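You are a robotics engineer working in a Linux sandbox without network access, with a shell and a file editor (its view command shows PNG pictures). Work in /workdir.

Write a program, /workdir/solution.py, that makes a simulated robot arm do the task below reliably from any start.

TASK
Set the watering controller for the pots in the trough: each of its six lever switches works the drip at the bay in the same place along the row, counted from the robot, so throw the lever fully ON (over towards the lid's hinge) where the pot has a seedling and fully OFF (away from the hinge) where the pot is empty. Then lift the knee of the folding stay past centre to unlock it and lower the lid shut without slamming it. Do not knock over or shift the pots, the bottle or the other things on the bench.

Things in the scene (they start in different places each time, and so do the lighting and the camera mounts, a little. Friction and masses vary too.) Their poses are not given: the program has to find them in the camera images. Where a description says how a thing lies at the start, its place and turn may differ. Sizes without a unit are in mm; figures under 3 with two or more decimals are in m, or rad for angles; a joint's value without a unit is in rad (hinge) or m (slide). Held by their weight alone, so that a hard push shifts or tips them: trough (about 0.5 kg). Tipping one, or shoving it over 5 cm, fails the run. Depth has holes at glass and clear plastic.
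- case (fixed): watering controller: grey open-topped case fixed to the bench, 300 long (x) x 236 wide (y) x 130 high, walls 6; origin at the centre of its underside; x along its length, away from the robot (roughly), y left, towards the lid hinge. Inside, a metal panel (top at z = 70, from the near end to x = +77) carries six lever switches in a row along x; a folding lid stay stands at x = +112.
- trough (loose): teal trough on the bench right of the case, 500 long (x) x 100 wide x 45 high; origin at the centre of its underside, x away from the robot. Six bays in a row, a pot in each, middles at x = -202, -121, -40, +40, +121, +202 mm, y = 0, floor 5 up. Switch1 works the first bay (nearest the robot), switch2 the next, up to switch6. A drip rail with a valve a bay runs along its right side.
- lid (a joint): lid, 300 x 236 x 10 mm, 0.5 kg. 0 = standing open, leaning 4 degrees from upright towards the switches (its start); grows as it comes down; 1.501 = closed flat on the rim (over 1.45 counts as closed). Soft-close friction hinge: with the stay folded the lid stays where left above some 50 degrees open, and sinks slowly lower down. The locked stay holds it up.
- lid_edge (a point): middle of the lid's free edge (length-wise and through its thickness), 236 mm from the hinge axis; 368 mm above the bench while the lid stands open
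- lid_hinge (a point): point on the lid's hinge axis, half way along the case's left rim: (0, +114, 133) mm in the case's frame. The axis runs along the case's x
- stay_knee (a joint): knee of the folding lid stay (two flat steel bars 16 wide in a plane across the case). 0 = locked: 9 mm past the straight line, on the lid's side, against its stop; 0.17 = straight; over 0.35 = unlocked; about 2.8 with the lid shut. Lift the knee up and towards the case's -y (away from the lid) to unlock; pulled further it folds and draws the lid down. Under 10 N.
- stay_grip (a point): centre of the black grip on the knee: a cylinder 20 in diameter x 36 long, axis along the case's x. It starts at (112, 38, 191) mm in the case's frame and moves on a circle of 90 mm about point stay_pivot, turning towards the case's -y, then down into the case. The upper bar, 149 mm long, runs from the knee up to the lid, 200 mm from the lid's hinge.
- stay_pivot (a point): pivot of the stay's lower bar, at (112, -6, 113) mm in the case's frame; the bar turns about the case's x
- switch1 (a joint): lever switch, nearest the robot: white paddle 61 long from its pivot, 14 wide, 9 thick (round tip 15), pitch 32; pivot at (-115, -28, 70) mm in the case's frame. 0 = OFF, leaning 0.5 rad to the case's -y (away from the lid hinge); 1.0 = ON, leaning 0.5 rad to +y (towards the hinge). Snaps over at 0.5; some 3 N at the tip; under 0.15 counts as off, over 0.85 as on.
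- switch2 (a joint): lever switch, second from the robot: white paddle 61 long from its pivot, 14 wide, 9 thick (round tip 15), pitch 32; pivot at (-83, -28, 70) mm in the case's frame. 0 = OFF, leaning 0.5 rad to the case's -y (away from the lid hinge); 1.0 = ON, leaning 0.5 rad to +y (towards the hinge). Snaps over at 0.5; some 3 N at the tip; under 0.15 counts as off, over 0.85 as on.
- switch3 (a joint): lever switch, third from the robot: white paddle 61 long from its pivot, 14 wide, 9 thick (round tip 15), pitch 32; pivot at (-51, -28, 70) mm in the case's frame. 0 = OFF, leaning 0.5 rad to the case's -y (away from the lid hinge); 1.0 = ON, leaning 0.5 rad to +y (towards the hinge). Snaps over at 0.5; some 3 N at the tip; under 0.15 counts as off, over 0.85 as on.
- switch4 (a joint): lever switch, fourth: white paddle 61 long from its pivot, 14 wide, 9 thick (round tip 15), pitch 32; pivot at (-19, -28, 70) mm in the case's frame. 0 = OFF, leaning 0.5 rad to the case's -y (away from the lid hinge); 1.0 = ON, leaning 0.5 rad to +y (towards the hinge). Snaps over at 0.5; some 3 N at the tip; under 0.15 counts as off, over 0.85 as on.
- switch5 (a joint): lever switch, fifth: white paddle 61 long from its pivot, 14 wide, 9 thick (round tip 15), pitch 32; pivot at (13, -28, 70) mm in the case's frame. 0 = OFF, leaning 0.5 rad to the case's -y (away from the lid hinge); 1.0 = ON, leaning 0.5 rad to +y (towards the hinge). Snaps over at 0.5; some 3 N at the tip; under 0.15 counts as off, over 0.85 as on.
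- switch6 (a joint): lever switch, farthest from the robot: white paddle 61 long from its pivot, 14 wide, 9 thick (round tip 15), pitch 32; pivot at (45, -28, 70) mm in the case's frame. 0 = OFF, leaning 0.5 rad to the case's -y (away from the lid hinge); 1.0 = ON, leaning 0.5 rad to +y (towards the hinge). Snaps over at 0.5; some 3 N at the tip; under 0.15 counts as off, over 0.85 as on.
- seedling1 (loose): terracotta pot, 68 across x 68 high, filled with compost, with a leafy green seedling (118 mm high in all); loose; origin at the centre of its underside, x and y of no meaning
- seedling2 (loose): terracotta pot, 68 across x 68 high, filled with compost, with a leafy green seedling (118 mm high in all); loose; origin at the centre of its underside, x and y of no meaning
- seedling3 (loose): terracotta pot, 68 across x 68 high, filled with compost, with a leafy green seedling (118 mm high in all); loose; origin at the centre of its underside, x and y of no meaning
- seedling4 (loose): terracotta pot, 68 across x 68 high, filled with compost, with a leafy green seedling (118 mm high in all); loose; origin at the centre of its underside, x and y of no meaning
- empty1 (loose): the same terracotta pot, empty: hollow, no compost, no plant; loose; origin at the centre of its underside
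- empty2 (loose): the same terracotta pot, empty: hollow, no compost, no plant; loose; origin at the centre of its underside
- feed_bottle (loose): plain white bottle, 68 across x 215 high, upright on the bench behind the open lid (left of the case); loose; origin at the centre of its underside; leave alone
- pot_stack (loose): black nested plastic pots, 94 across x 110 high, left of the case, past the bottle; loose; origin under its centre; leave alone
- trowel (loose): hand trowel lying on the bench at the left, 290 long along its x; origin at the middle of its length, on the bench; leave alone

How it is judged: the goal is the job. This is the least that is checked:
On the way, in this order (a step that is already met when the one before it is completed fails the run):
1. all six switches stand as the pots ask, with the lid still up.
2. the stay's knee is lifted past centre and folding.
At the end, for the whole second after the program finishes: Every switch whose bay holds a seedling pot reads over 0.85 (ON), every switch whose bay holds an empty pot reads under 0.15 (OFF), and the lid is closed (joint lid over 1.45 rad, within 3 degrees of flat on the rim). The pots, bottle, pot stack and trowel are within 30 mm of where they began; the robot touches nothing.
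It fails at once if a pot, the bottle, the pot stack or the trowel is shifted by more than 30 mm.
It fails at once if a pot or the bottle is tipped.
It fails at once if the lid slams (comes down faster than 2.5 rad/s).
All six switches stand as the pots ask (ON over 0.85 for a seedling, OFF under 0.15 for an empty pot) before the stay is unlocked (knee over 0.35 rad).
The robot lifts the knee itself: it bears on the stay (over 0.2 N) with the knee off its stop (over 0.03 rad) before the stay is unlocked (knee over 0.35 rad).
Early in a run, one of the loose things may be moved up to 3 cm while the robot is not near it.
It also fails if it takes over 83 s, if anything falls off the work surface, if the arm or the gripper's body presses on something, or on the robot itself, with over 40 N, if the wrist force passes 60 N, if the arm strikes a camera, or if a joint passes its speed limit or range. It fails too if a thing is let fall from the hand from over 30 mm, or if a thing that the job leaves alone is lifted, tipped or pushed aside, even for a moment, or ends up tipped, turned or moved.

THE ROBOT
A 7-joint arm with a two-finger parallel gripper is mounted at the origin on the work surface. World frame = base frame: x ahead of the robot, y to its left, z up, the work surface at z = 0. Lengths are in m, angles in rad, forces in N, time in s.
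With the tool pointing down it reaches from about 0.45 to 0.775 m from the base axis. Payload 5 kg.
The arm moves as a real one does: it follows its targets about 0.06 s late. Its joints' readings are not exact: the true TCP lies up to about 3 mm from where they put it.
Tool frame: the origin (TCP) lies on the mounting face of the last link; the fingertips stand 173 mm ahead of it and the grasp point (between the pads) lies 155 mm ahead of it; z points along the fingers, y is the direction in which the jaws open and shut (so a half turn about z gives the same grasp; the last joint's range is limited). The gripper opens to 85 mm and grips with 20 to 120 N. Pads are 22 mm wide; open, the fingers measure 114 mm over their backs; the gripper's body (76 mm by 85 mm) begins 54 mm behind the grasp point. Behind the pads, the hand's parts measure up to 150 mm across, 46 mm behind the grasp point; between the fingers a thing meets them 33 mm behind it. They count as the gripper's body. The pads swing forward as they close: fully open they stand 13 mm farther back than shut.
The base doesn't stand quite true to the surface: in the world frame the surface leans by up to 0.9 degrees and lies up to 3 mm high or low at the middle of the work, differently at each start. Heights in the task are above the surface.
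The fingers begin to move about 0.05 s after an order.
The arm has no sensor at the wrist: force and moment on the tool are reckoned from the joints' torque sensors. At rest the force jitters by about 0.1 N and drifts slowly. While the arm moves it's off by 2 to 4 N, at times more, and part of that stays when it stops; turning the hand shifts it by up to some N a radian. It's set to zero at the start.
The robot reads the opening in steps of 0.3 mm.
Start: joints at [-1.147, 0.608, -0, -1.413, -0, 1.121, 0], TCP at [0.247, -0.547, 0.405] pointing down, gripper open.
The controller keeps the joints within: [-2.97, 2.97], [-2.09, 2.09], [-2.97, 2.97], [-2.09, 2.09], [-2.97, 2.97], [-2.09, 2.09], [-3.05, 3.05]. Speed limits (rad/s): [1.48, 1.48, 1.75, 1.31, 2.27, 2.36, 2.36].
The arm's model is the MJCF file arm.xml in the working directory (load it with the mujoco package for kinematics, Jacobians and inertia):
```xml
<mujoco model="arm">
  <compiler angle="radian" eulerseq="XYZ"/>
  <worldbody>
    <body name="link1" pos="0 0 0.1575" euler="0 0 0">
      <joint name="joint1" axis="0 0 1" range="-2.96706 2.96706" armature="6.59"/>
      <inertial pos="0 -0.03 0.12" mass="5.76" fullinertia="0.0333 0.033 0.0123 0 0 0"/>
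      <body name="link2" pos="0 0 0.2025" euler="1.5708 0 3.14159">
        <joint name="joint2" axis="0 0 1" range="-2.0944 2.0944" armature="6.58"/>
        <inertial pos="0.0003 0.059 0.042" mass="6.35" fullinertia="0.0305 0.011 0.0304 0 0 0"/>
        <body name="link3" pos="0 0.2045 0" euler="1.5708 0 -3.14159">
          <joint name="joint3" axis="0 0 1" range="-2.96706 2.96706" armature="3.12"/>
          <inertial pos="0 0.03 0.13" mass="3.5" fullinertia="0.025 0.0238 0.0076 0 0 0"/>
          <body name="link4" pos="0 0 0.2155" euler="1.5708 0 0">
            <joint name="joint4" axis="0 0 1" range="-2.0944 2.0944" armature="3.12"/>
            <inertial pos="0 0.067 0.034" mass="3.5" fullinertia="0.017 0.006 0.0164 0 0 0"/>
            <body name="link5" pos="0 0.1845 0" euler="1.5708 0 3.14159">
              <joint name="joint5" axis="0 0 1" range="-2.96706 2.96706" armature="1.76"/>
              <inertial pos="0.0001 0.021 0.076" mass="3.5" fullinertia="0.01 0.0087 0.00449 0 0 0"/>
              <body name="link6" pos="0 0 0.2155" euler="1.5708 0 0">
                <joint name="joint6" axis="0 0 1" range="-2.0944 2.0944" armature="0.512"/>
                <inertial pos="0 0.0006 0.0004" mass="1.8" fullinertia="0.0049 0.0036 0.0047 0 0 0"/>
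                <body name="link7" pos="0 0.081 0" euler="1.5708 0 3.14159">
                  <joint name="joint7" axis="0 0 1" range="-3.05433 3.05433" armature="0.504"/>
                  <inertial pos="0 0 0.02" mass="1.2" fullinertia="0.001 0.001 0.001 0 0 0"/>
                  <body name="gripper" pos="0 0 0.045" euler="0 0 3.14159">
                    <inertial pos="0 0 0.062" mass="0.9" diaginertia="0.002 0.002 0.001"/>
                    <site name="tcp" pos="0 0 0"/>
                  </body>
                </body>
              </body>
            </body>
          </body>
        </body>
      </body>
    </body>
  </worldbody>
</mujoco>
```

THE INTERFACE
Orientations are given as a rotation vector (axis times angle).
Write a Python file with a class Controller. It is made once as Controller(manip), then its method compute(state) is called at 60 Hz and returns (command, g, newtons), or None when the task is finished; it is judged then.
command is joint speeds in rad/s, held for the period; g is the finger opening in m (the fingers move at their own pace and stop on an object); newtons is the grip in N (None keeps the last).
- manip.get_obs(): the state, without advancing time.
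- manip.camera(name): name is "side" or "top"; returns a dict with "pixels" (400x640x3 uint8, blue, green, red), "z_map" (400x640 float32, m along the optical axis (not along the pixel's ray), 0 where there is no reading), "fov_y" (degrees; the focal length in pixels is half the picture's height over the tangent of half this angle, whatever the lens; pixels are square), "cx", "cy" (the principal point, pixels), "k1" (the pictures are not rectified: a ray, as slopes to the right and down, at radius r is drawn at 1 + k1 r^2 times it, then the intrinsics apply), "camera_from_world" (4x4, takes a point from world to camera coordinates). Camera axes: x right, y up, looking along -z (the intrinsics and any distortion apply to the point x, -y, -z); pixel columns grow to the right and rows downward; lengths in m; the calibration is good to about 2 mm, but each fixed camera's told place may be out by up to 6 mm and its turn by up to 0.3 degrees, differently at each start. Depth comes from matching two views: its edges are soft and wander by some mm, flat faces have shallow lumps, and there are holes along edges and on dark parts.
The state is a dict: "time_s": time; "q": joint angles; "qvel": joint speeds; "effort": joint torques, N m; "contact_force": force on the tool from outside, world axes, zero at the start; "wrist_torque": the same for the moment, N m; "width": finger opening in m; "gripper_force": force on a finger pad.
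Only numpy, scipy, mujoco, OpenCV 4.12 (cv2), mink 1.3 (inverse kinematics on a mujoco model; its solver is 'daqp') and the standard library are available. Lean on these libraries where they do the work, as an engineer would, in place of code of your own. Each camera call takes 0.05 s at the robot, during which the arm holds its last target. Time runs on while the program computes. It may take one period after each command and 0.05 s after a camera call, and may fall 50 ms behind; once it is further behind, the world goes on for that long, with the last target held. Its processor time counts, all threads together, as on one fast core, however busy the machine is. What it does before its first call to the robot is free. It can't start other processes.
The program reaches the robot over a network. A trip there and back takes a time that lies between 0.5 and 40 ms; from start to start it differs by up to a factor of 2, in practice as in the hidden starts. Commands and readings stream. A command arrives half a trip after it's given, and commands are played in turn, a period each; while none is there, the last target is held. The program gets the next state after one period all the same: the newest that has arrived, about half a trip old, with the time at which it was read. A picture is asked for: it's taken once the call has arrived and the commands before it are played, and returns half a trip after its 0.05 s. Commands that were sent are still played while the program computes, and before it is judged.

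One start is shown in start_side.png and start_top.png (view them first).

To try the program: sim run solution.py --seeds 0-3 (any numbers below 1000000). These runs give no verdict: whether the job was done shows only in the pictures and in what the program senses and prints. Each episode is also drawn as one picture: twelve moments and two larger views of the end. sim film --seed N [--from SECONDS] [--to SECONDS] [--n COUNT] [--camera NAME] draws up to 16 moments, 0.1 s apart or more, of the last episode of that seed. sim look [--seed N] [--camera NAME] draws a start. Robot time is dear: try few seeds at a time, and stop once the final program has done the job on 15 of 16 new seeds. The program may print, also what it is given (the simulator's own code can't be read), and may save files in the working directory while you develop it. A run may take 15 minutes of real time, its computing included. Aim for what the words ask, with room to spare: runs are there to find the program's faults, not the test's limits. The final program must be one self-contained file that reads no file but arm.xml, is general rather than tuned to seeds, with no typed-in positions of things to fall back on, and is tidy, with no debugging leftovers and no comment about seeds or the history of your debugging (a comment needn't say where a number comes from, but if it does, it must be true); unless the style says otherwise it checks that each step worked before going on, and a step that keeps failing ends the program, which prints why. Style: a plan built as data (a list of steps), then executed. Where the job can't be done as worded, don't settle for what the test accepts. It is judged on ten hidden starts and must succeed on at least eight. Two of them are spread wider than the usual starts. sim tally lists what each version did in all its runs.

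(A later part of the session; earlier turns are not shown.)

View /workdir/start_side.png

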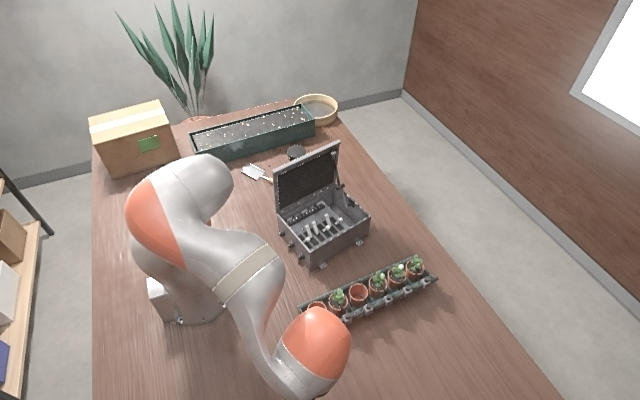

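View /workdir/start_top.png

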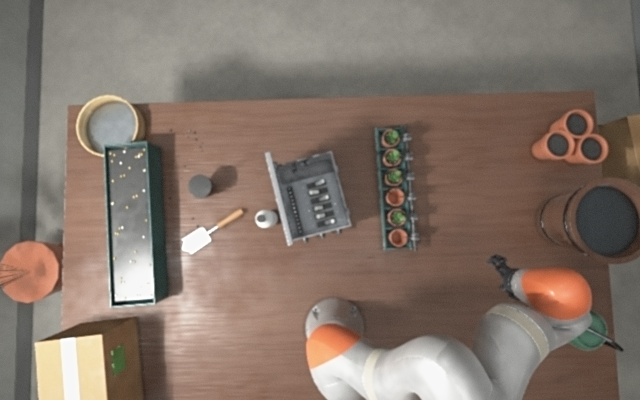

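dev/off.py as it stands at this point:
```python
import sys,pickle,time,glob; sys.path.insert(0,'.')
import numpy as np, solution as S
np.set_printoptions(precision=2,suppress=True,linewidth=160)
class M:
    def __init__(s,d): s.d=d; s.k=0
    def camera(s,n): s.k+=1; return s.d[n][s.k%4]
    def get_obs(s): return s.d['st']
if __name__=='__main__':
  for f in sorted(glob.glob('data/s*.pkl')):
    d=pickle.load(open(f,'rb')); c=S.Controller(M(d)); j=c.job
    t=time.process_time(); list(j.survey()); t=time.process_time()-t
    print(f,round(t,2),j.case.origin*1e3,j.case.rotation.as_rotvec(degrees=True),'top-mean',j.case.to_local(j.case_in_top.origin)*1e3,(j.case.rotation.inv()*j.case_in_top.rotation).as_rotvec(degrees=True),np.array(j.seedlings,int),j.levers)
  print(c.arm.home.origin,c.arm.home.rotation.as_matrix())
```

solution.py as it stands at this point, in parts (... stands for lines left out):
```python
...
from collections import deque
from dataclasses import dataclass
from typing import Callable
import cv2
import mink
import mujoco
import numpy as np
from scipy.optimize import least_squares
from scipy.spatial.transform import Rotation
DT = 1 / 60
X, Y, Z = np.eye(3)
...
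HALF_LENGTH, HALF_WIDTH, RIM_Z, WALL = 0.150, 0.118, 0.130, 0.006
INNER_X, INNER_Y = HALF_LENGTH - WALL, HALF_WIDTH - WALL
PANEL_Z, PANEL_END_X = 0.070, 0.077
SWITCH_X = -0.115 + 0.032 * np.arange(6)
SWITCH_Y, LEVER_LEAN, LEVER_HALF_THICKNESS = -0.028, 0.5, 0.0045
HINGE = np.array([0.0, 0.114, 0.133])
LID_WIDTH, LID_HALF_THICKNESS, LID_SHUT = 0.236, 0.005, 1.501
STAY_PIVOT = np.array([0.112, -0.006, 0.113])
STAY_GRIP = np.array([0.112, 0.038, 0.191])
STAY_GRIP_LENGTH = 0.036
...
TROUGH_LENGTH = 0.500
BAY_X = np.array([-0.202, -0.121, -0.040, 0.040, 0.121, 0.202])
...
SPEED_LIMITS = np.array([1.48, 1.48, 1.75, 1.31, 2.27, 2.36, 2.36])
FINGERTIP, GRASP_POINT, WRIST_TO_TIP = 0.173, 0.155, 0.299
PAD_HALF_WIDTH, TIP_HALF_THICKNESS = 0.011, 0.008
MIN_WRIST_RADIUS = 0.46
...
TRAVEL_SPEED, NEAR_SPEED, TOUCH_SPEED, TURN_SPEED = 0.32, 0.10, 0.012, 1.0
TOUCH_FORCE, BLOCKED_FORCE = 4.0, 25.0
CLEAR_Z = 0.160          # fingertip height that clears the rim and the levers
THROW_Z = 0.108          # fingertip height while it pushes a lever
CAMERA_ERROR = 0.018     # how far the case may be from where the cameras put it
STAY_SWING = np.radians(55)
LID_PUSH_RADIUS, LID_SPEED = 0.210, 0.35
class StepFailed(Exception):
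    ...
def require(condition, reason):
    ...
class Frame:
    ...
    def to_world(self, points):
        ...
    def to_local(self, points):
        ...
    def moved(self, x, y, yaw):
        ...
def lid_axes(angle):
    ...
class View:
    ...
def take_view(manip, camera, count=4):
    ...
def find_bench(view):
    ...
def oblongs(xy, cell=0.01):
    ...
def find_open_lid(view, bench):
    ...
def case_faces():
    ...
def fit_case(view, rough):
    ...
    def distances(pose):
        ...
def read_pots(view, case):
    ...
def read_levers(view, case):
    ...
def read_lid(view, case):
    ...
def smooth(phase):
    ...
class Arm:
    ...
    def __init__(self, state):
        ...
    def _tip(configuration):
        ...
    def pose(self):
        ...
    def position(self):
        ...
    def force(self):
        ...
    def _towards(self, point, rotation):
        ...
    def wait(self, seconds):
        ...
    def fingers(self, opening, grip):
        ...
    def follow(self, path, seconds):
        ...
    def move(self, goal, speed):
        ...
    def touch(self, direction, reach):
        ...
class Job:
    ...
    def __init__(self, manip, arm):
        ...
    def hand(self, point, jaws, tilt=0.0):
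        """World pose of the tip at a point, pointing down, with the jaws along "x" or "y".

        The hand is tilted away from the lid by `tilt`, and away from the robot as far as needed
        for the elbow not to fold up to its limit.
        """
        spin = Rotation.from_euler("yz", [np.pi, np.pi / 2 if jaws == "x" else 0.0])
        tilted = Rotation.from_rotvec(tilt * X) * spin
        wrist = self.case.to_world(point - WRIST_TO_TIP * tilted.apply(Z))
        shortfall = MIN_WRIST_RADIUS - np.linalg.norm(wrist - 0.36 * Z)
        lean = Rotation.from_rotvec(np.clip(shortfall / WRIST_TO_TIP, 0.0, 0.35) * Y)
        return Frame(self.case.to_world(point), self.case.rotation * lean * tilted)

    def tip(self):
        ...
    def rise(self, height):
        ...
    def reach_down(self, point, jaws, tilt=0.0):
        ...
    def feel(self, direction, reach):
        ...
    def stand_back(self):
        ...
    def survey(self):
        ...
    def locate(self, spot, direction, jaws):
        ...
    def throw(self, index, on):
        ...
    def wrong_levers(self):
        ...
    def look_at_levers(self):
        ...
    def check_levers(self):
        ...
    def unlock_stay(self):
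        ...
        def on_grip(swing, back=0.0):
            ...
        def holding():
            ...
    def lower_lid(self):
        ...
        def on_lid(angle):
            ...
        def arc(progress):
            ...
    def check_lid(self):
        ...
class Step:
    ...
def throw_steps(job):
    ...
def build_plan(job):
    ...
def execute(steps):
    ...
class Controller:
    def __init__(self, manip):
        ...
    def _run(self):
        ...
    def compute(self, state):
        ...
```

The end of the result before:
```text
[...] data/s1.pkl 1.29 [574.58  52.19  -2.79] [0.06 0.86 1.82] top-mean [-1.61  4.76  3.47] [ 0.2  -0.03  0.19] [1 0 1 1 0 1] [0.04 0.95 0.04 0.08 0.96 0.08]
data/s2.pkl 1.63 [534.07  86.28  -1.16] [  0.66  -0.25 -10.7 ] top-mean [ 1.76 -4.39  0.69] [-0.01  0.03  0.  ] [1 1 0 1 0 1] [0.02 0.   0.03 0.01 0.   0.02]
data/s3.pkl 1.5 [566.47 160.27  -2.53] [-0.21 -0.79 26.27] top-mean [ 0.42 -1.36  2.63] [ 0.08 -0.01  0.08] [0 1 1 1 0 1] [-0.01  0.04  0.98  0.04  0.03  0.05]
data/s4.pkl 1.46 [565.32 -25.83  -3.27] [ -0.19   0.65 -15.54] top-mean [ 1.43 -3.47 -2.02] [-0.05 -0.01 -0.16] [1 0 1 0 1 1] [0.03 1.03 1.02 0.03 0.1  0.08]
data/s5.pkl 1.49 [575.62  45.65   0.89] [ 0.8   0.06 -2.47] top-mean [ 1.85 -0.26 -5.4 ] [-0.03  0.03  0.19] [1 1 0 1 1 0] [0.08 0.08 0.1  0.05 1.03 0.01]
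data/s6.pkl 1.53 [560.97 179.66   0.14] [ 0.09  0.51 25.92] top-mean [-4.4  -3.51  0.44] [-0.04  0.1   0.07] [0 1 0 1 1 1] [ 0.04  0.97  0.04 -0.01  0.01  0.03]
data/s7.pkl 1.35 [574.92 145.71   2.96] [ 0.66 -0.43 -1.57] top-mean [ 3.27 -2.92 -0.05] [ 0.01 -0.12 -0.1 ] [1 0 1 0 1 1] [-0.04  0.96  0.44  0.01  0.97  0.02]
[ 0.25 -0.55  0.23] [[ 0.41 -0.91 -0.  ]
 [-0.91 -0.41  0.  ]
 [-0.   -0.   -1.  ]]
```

```bash
cd /workdir; sed -i 's/Rotation.from_euler("yz"/Rotation.from_euler("xz"/' solution.py; cat > dev/l.py <<'E'
import sys; sys.path.insert(0,'dev')
from off import *
import cv2
d=pickle.load(open('data/s7.pkl','rb')); m=M(d); c=S.Controller(m); j=c.job; list(j.survey())
im=np.full((900,1500,3),255,np.uint8)
for cam,col in(('top',(255,0,0)),('side',(0,0,255))):
  P=j.case_in_top.to_local(S.take_view(m,cam).points)
  for i,x in enumerate(S.SWITCH_X):
    for q in P[(abs(P[:,0]-x)<.012)&(abs(P[:,1]+.028)<.06)]:
        cv2.circle(im,(int(125+250*i+(q[1]+.028)*2000),int(350-q[2]*2000)),2,col,-1)
im[400:,:500]=cv2.resize(d['top'][0]['pixels'][140:240,245:345],(500,500),interpolation=cv2.INTER_CUBIC)
im[400:,500:1000]=cv2.resize(d['side'][0]['pixels'][170:270,270:370],(500,500),interpolation=cv2.INTER_CUBIC)
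z=d['top'][0]['z_map'][140:240,245:345]
im[400:,1000:]=cv2.resize(cv2.applyColorMap(np.clip((z-1.2)/.15*255,0,255).astype(np.uint8),cv2.COLORMAP_TURBO),(500,500),interpolation=0)
cv2.imwrite('dev/a.png',im)
E
python dev/l.py
```

View /workdir/dev/a.png

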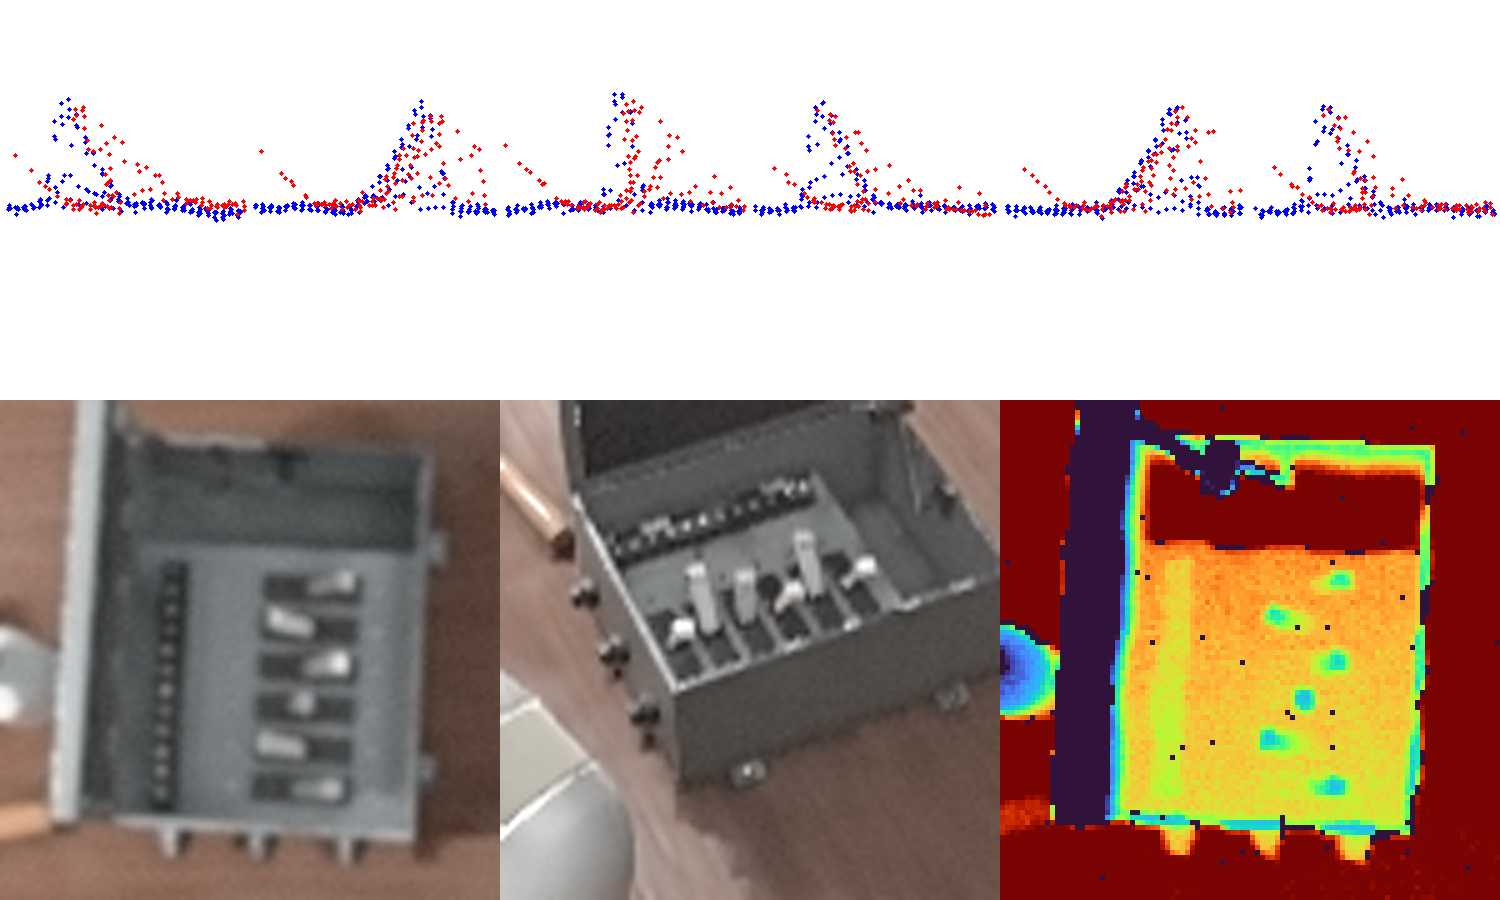

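```bash
cd /workdir; cat > dev/tail.py <<'E'

import pickle,os
np.set_printoptions(precision=1,suppress=True,linewidth=160)
_C=Controller; _print=print; CUR=[None]; LOG=[]; EV=[]; SHOTS=[]
def print(*a):
    c=CUR[0]; t=c.arm.state['time_s']; pk=max([np.linalg.norm(r[4:7]) for r in LOG if r[0]>(EV[-1][0] if EV else 0)] or [0])
    EV.append((t,a)); _print(f"{t:5.1f} pk{pk:3.0f}",*a)
_feel=Job.feel
def feel(s,d,r):
    c=yield from _feel(s,d,r); _print('        felt',c*1e3); return c
Job.feel=feel
_rl=read_levers
def read_levers(v,c):
    r=_rl(v,c); _print('        levers',(r*100).round(), CUR[0].job.seedlings); return r
_rd=read_lid
def read_lid(v,c):
    r=_rd(v,c); _print('        lid %.3f'%r); return r
class Spy:
    def __init__(s,m): s.m=m
    def get_obs(s): return s.m.get_obs()
    def camera(s,n):
        r=s.m.camera(n); SHOTS.append((n,r)); return r
class Controller(_C):
    def __init__(s,m): super().__init__(Spy(m)); CUR[0]=s
    def compute(s,st):
        r=super().compute(st); c=s.job.case
        if c is not None:
            LOG.append([st['time_s'],*c.to_local(s.arm.position()),*c.rotation.inv().apply(st['contact_force']),st['width'],*c.to_local(s.arm.pose().origin),*st['q']])
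        if r is None:
            n=os.urandom(3).hex(); pickle.dump((np.array(LOG),EV,SHOTS,st),open(f'/workdir/data/r{n}.pkl','wb')); _print('file',n,'case',c and (c.origin*1e3,c.rotation.as_rotvec(degrees=True)))
        return r
E
cat > dev/run.sh <<'E'
cd /workdir; cat solution.py dev/tail.py > dev/dbg.py; sim run dev/dbg.py --seeds $1 | tee dev/log; awk '/^seed/{s=$2; sub(":","",s)} /^ *file/{print "mv data/r"$2".pkl data/run"s".pkl"}' dev/log | sh
E
cat > dev/plot.py <<'E'
import sys,pickle,numpy as np,cv2
L,EV,*_=pickle.load(open(f'data/run{sys.argv[1]}.pkl','rb'))
t0,t1=(float(sys.argv[2]),float(sys.argv[3])) if len(sys.argv)>2 else (0,L[-1,0])
L=L[(L[:,0]>=t0)&(L[:,0]<=t1)]; W=1900; im=np.full((1000,W,3),255,np.uint8); u=(L[:,0]-t0)/(t1-t0)*W
for t in range(int(t0),int(t1)+1):
    x=int((t-t0)/(t1-t0)*W); cv2.line(im,(x,0),(x,1000),(230,)*3); cv2.putText(im,str(t),(x,995),0,.4,(0,0,0))
for f in range(-20,21,5): cv2.line(im,(0,750-f*11),(W,750-f*11),(200,)*3); cv2.putText(im,str(f),(0,750-f*11),0,.4,(0,0,0))
for f in range(-100,401,100): cv2.line(im,(0,int(370-f*.9)),(W,int(370-f*.9)),(200,)*3)
for k,c in enumerate([(0,0,255),(0,160,0),(255,0,0)]):
    cv2.polylines(im,[np.c_[u,370-L[:,1+k]*900].astype(np.int32)],0,c); cv2.polylines(im,[np.c_[u,750-L[:,4+k]*11].astype(np.int32)],0,c)
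cv2.polylines(im,[np.c_[u,370-L[:,7]*900].astype(np.int32)],0,(0,0,0))
cv2.imwrite('dev/a.png',im)
E
time sh dev/run.sh 7; python dev/plot.py 7; ls pics
```

View /workdir/dev/a.png

```text
seed 7: stopped at 15.40 s: the force at the wrist passed 60 N (15.4 s, 0.15 s of it while the program computed)
  peaks (forces smoothed over 0.04 s; joint_speed as a share of its limit): {'wrist_N': 60.68, 'joint_speed': 0.8}
  printed:
            levers [-4. 92. 44.  3. 98.  2.] [True, False, True, False, True, True]
      0.1 pk  0 survey the bench: done
            felt [ 100. -105.  116.]
      6.0 pk 10 feel the right wall: done
            felt [ 100.  -115.   130.6]
      8.7 pk 18 feel the rim: done
            felt [134. -80. 116.]
     13.0 pk 13 feel the far wall: done
seed 7 drawn, picture: /workdir/pics/film_9_7.png
1 run
film_9_7.png

real	0m44.440s
user	0m0.079s
sys	0m0.039s
Traceback (most recent call last):
  File "/workdir/dev/plot.py", line 2, in <module>
    L,EV,*_=pickle.load(open(f'data/run{sys.argv[1]}.pkl','rb'))
                        ~~~~^^^^^^^^^^^^^^^^^^^^^^^^^^^^^^^^^^^
FileNotFoundError: [Errno 2] No such file or directory: 'data/run7.pkl'
```

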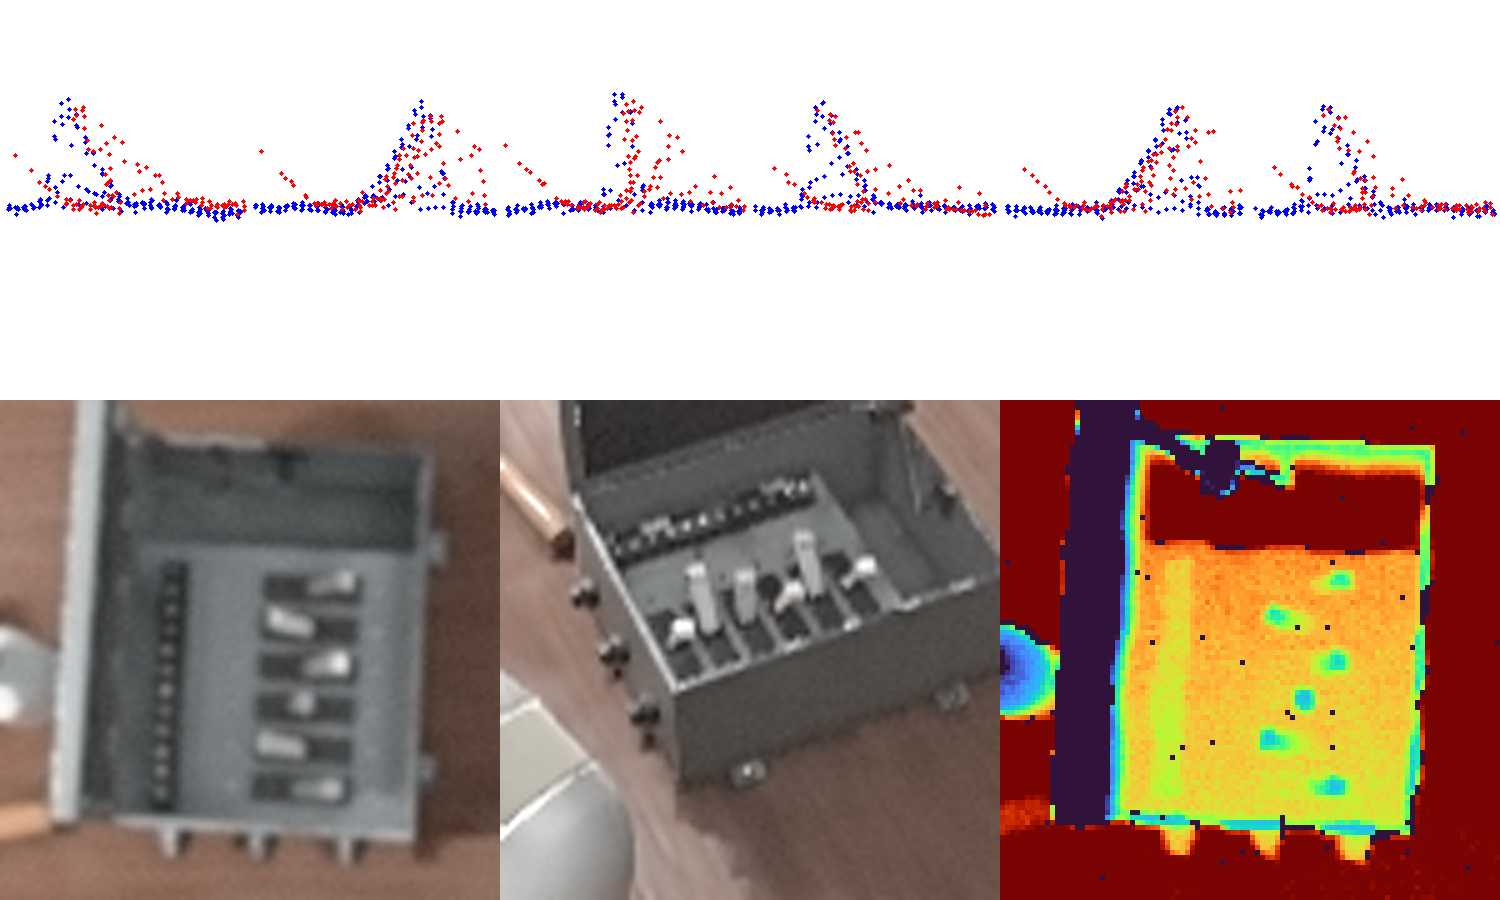

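```bash
cd /workdir; sim film --help; sim film --seed 7 --from 13 --to 15.4 --n 9
```

View /workdir/pics/film_9_7.png

```text
usage: sim film [-h] [--seed SEED] [--from START] [--to STOP] [--n N]
                [--camera CAMERA]

options:
  -h, --help       show this help message and exit
  --seed SEED
  --from START
  --to STOP
  --n N
  --camera CAMERA
picture: /workdir/pics/part_0_7.png
```

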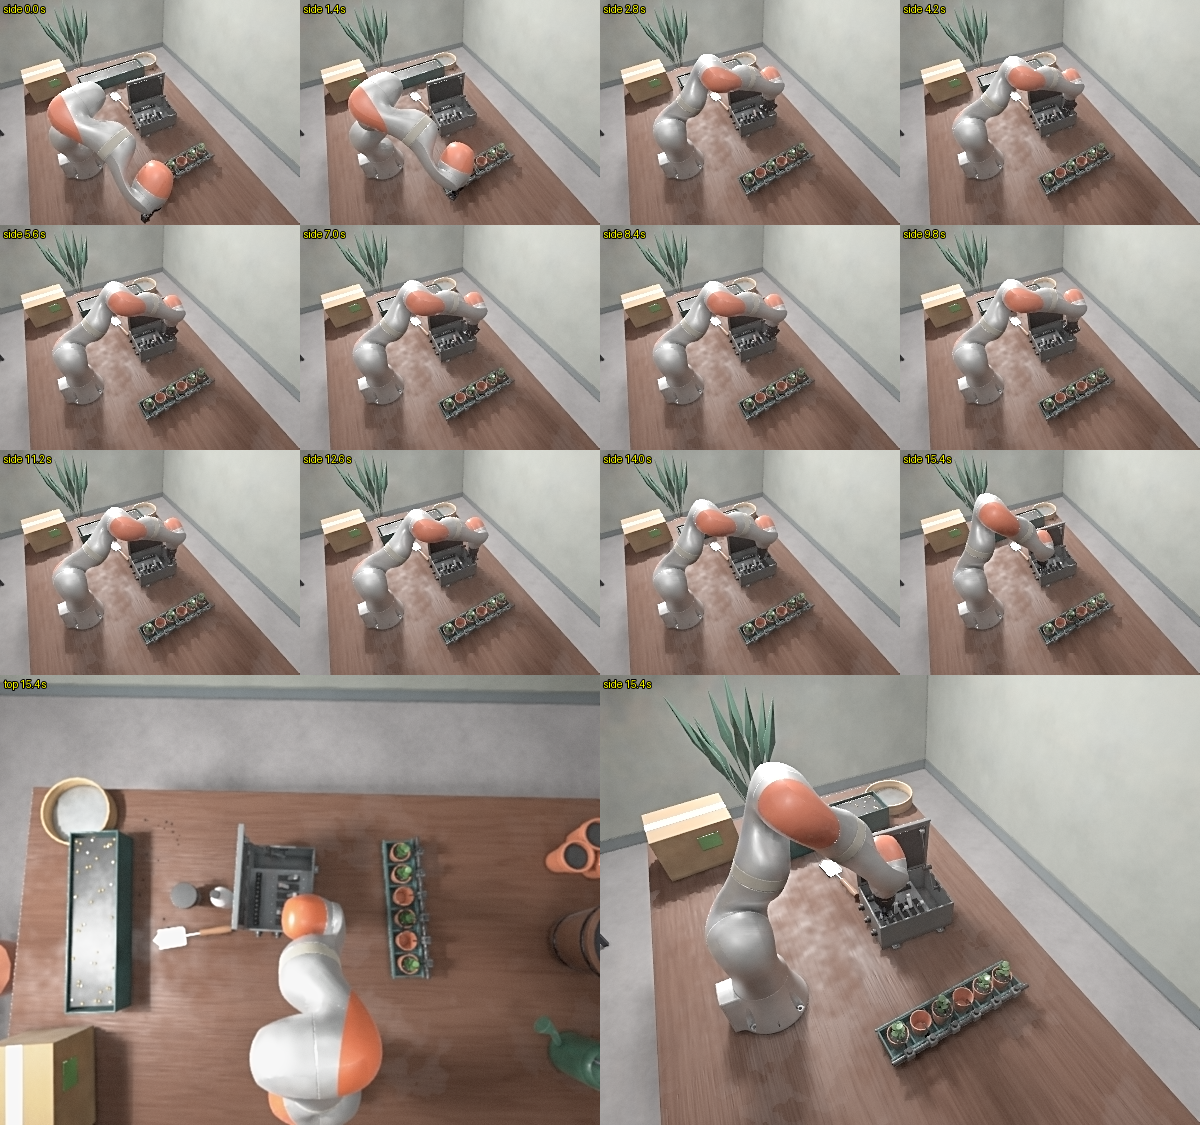

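View /workdir/pics/part_0_7.png

```bash
cd /workdir; cat > dev/kin.py <<'E'
import sys; sys.path.insert(0,'dev')
from off import *
from scipy.spatial.transform import Rotation as R
import io,contextlib
st0=pickle.load(open('data/s0.pkl','rb'))['st']
def run(x,y,yaw,lev=(0,1,0,1,0,0),verbose=False):
    st=dict(st0); c=S.Controller(M({'st':st})); j=c.job
    def survey():
        j.case=S.Frame(np.array([x,y,0]),R.from_euler('z',yaw,degrees=True)); j.seedlings=[not l for l in lev]; j.levers=np.array(lev,float); yield np.zeros(7)
    j.survey=survey; j.check_lid=j.check_levers=lambda:None; j.look_at_levers=j.stand_back
    def feel(d,r):
        p=j.arm.pose(); j.arm.state['time_s']+=r/2/S.TOUCH_SPEED+.15
        yield from j.arm.move(S.Frame(p.origin+j.case.rotation.apply(d)*r/2,p.rotation),1); return j.tip()
    j.feel=feel
    Q=[];V=[];T=[];out=io.StringIO();C=[]
    with contextlib.redirect_stdout(out):
      while True:
        r=c.compute(st)
        if r is None:break
        st['q']=st['q']+r[0]/60; st['time_s']+=1/60; st['width']=max(r[1],.036); Q.append(st['q']);V.append(r[0]/S.SPEED_LIMITS);T.append(j.tip())
        d=j.arm.target.data; w=d.body('link6').xpos; e=d.body('link4').xpos; t=d.site('tcp').xpos
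        C.append(j.case.to_local(np.array([w+(e-w)*s for s in np.linspace(0,1,9)]+[t,(t+w)/2])))
    Q,V,T,C=map(np.array,(Q,V,T,C))
    n=np.argmax(T[:,2]>.3); P=C[:n]; gap=np.linalg.norm(np.maximum(abs(P-[0,.1,.25])-[.15,.012,.12],0),axis=2).min()
    k=abs(V).max(1).argmax()
    print(f'{x:.2f} {y:.2f} {yaw:4.0f} t={st["time_s"]:.0f} qmax',abs(Q).max(0),'v',abs(V).max(0),f'@{k/60:.1f} acc {abs(np.diff(V*S.SPEED_LIMITS,axis=0)).max()*60:.0f} lidgap {gap:.3f}',[l for l in out.getvalue().splitlines() if 'done' not in l])
    return Q,V,T
if __name__=='__main__':
  run(.575,.146,-1.5)
  for x,y in((.5,0),(.52,.2),(.63,-.08),(.62,.22)):
    for yaw in(-55,0,50): run(x,y,yaw)
E
python dev/kin.py
```

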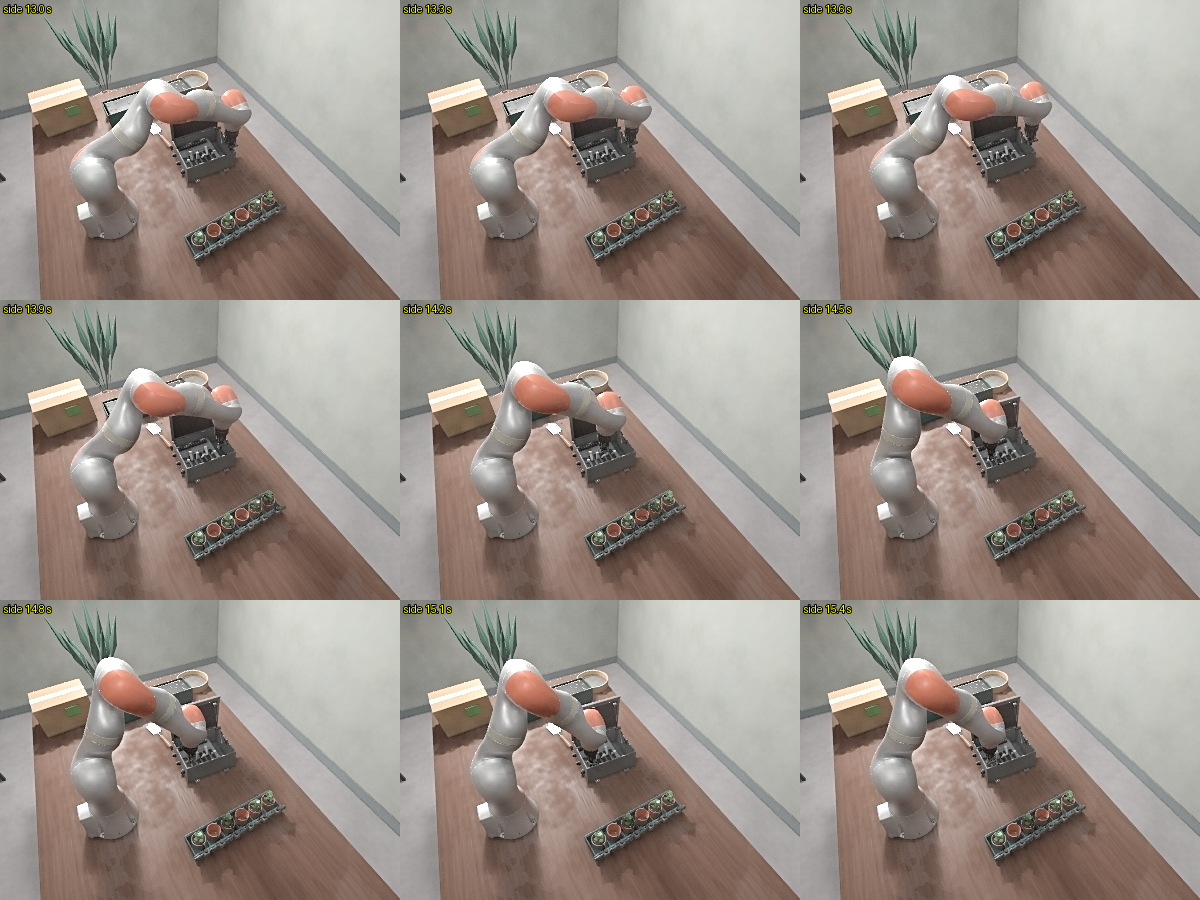

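```text
0.57 0.15   -2 t=56 qmax [1.15 0.99 0.24 1.95 0.77 1.52 1.99] v [0.73 0.67 0.19 0.8  0.64 0.44 0.78] @8.4 acc 60 lidgap 0.108 []
Traceback (most recent call last):
  File "/workdir/dev/kin.py", line 31, in <module>
    for yaw in(-55,0,50): run(x,y,yaw)
                          ~~~^^^^^^^^^
  File "/workdir/dev/kin.py", line 24, in run
    n=np.argmax(T[:,2]>.3); P=C[:n]; gap=np.linalg.norm(np.maximum(abs(P-[0,.1,.25])-[.15,.012,.12],0),axis=2).min()
                                         ~~~~~~~~~~~~~~~~~~~~~~~~~~~~~~~~~~~~~~~~~~~~~~~~~~~~~~~~~~~~~~~~~~~~~~~~~^^
ValueError: zero-size array to reduction operation minimum which has no identity
```

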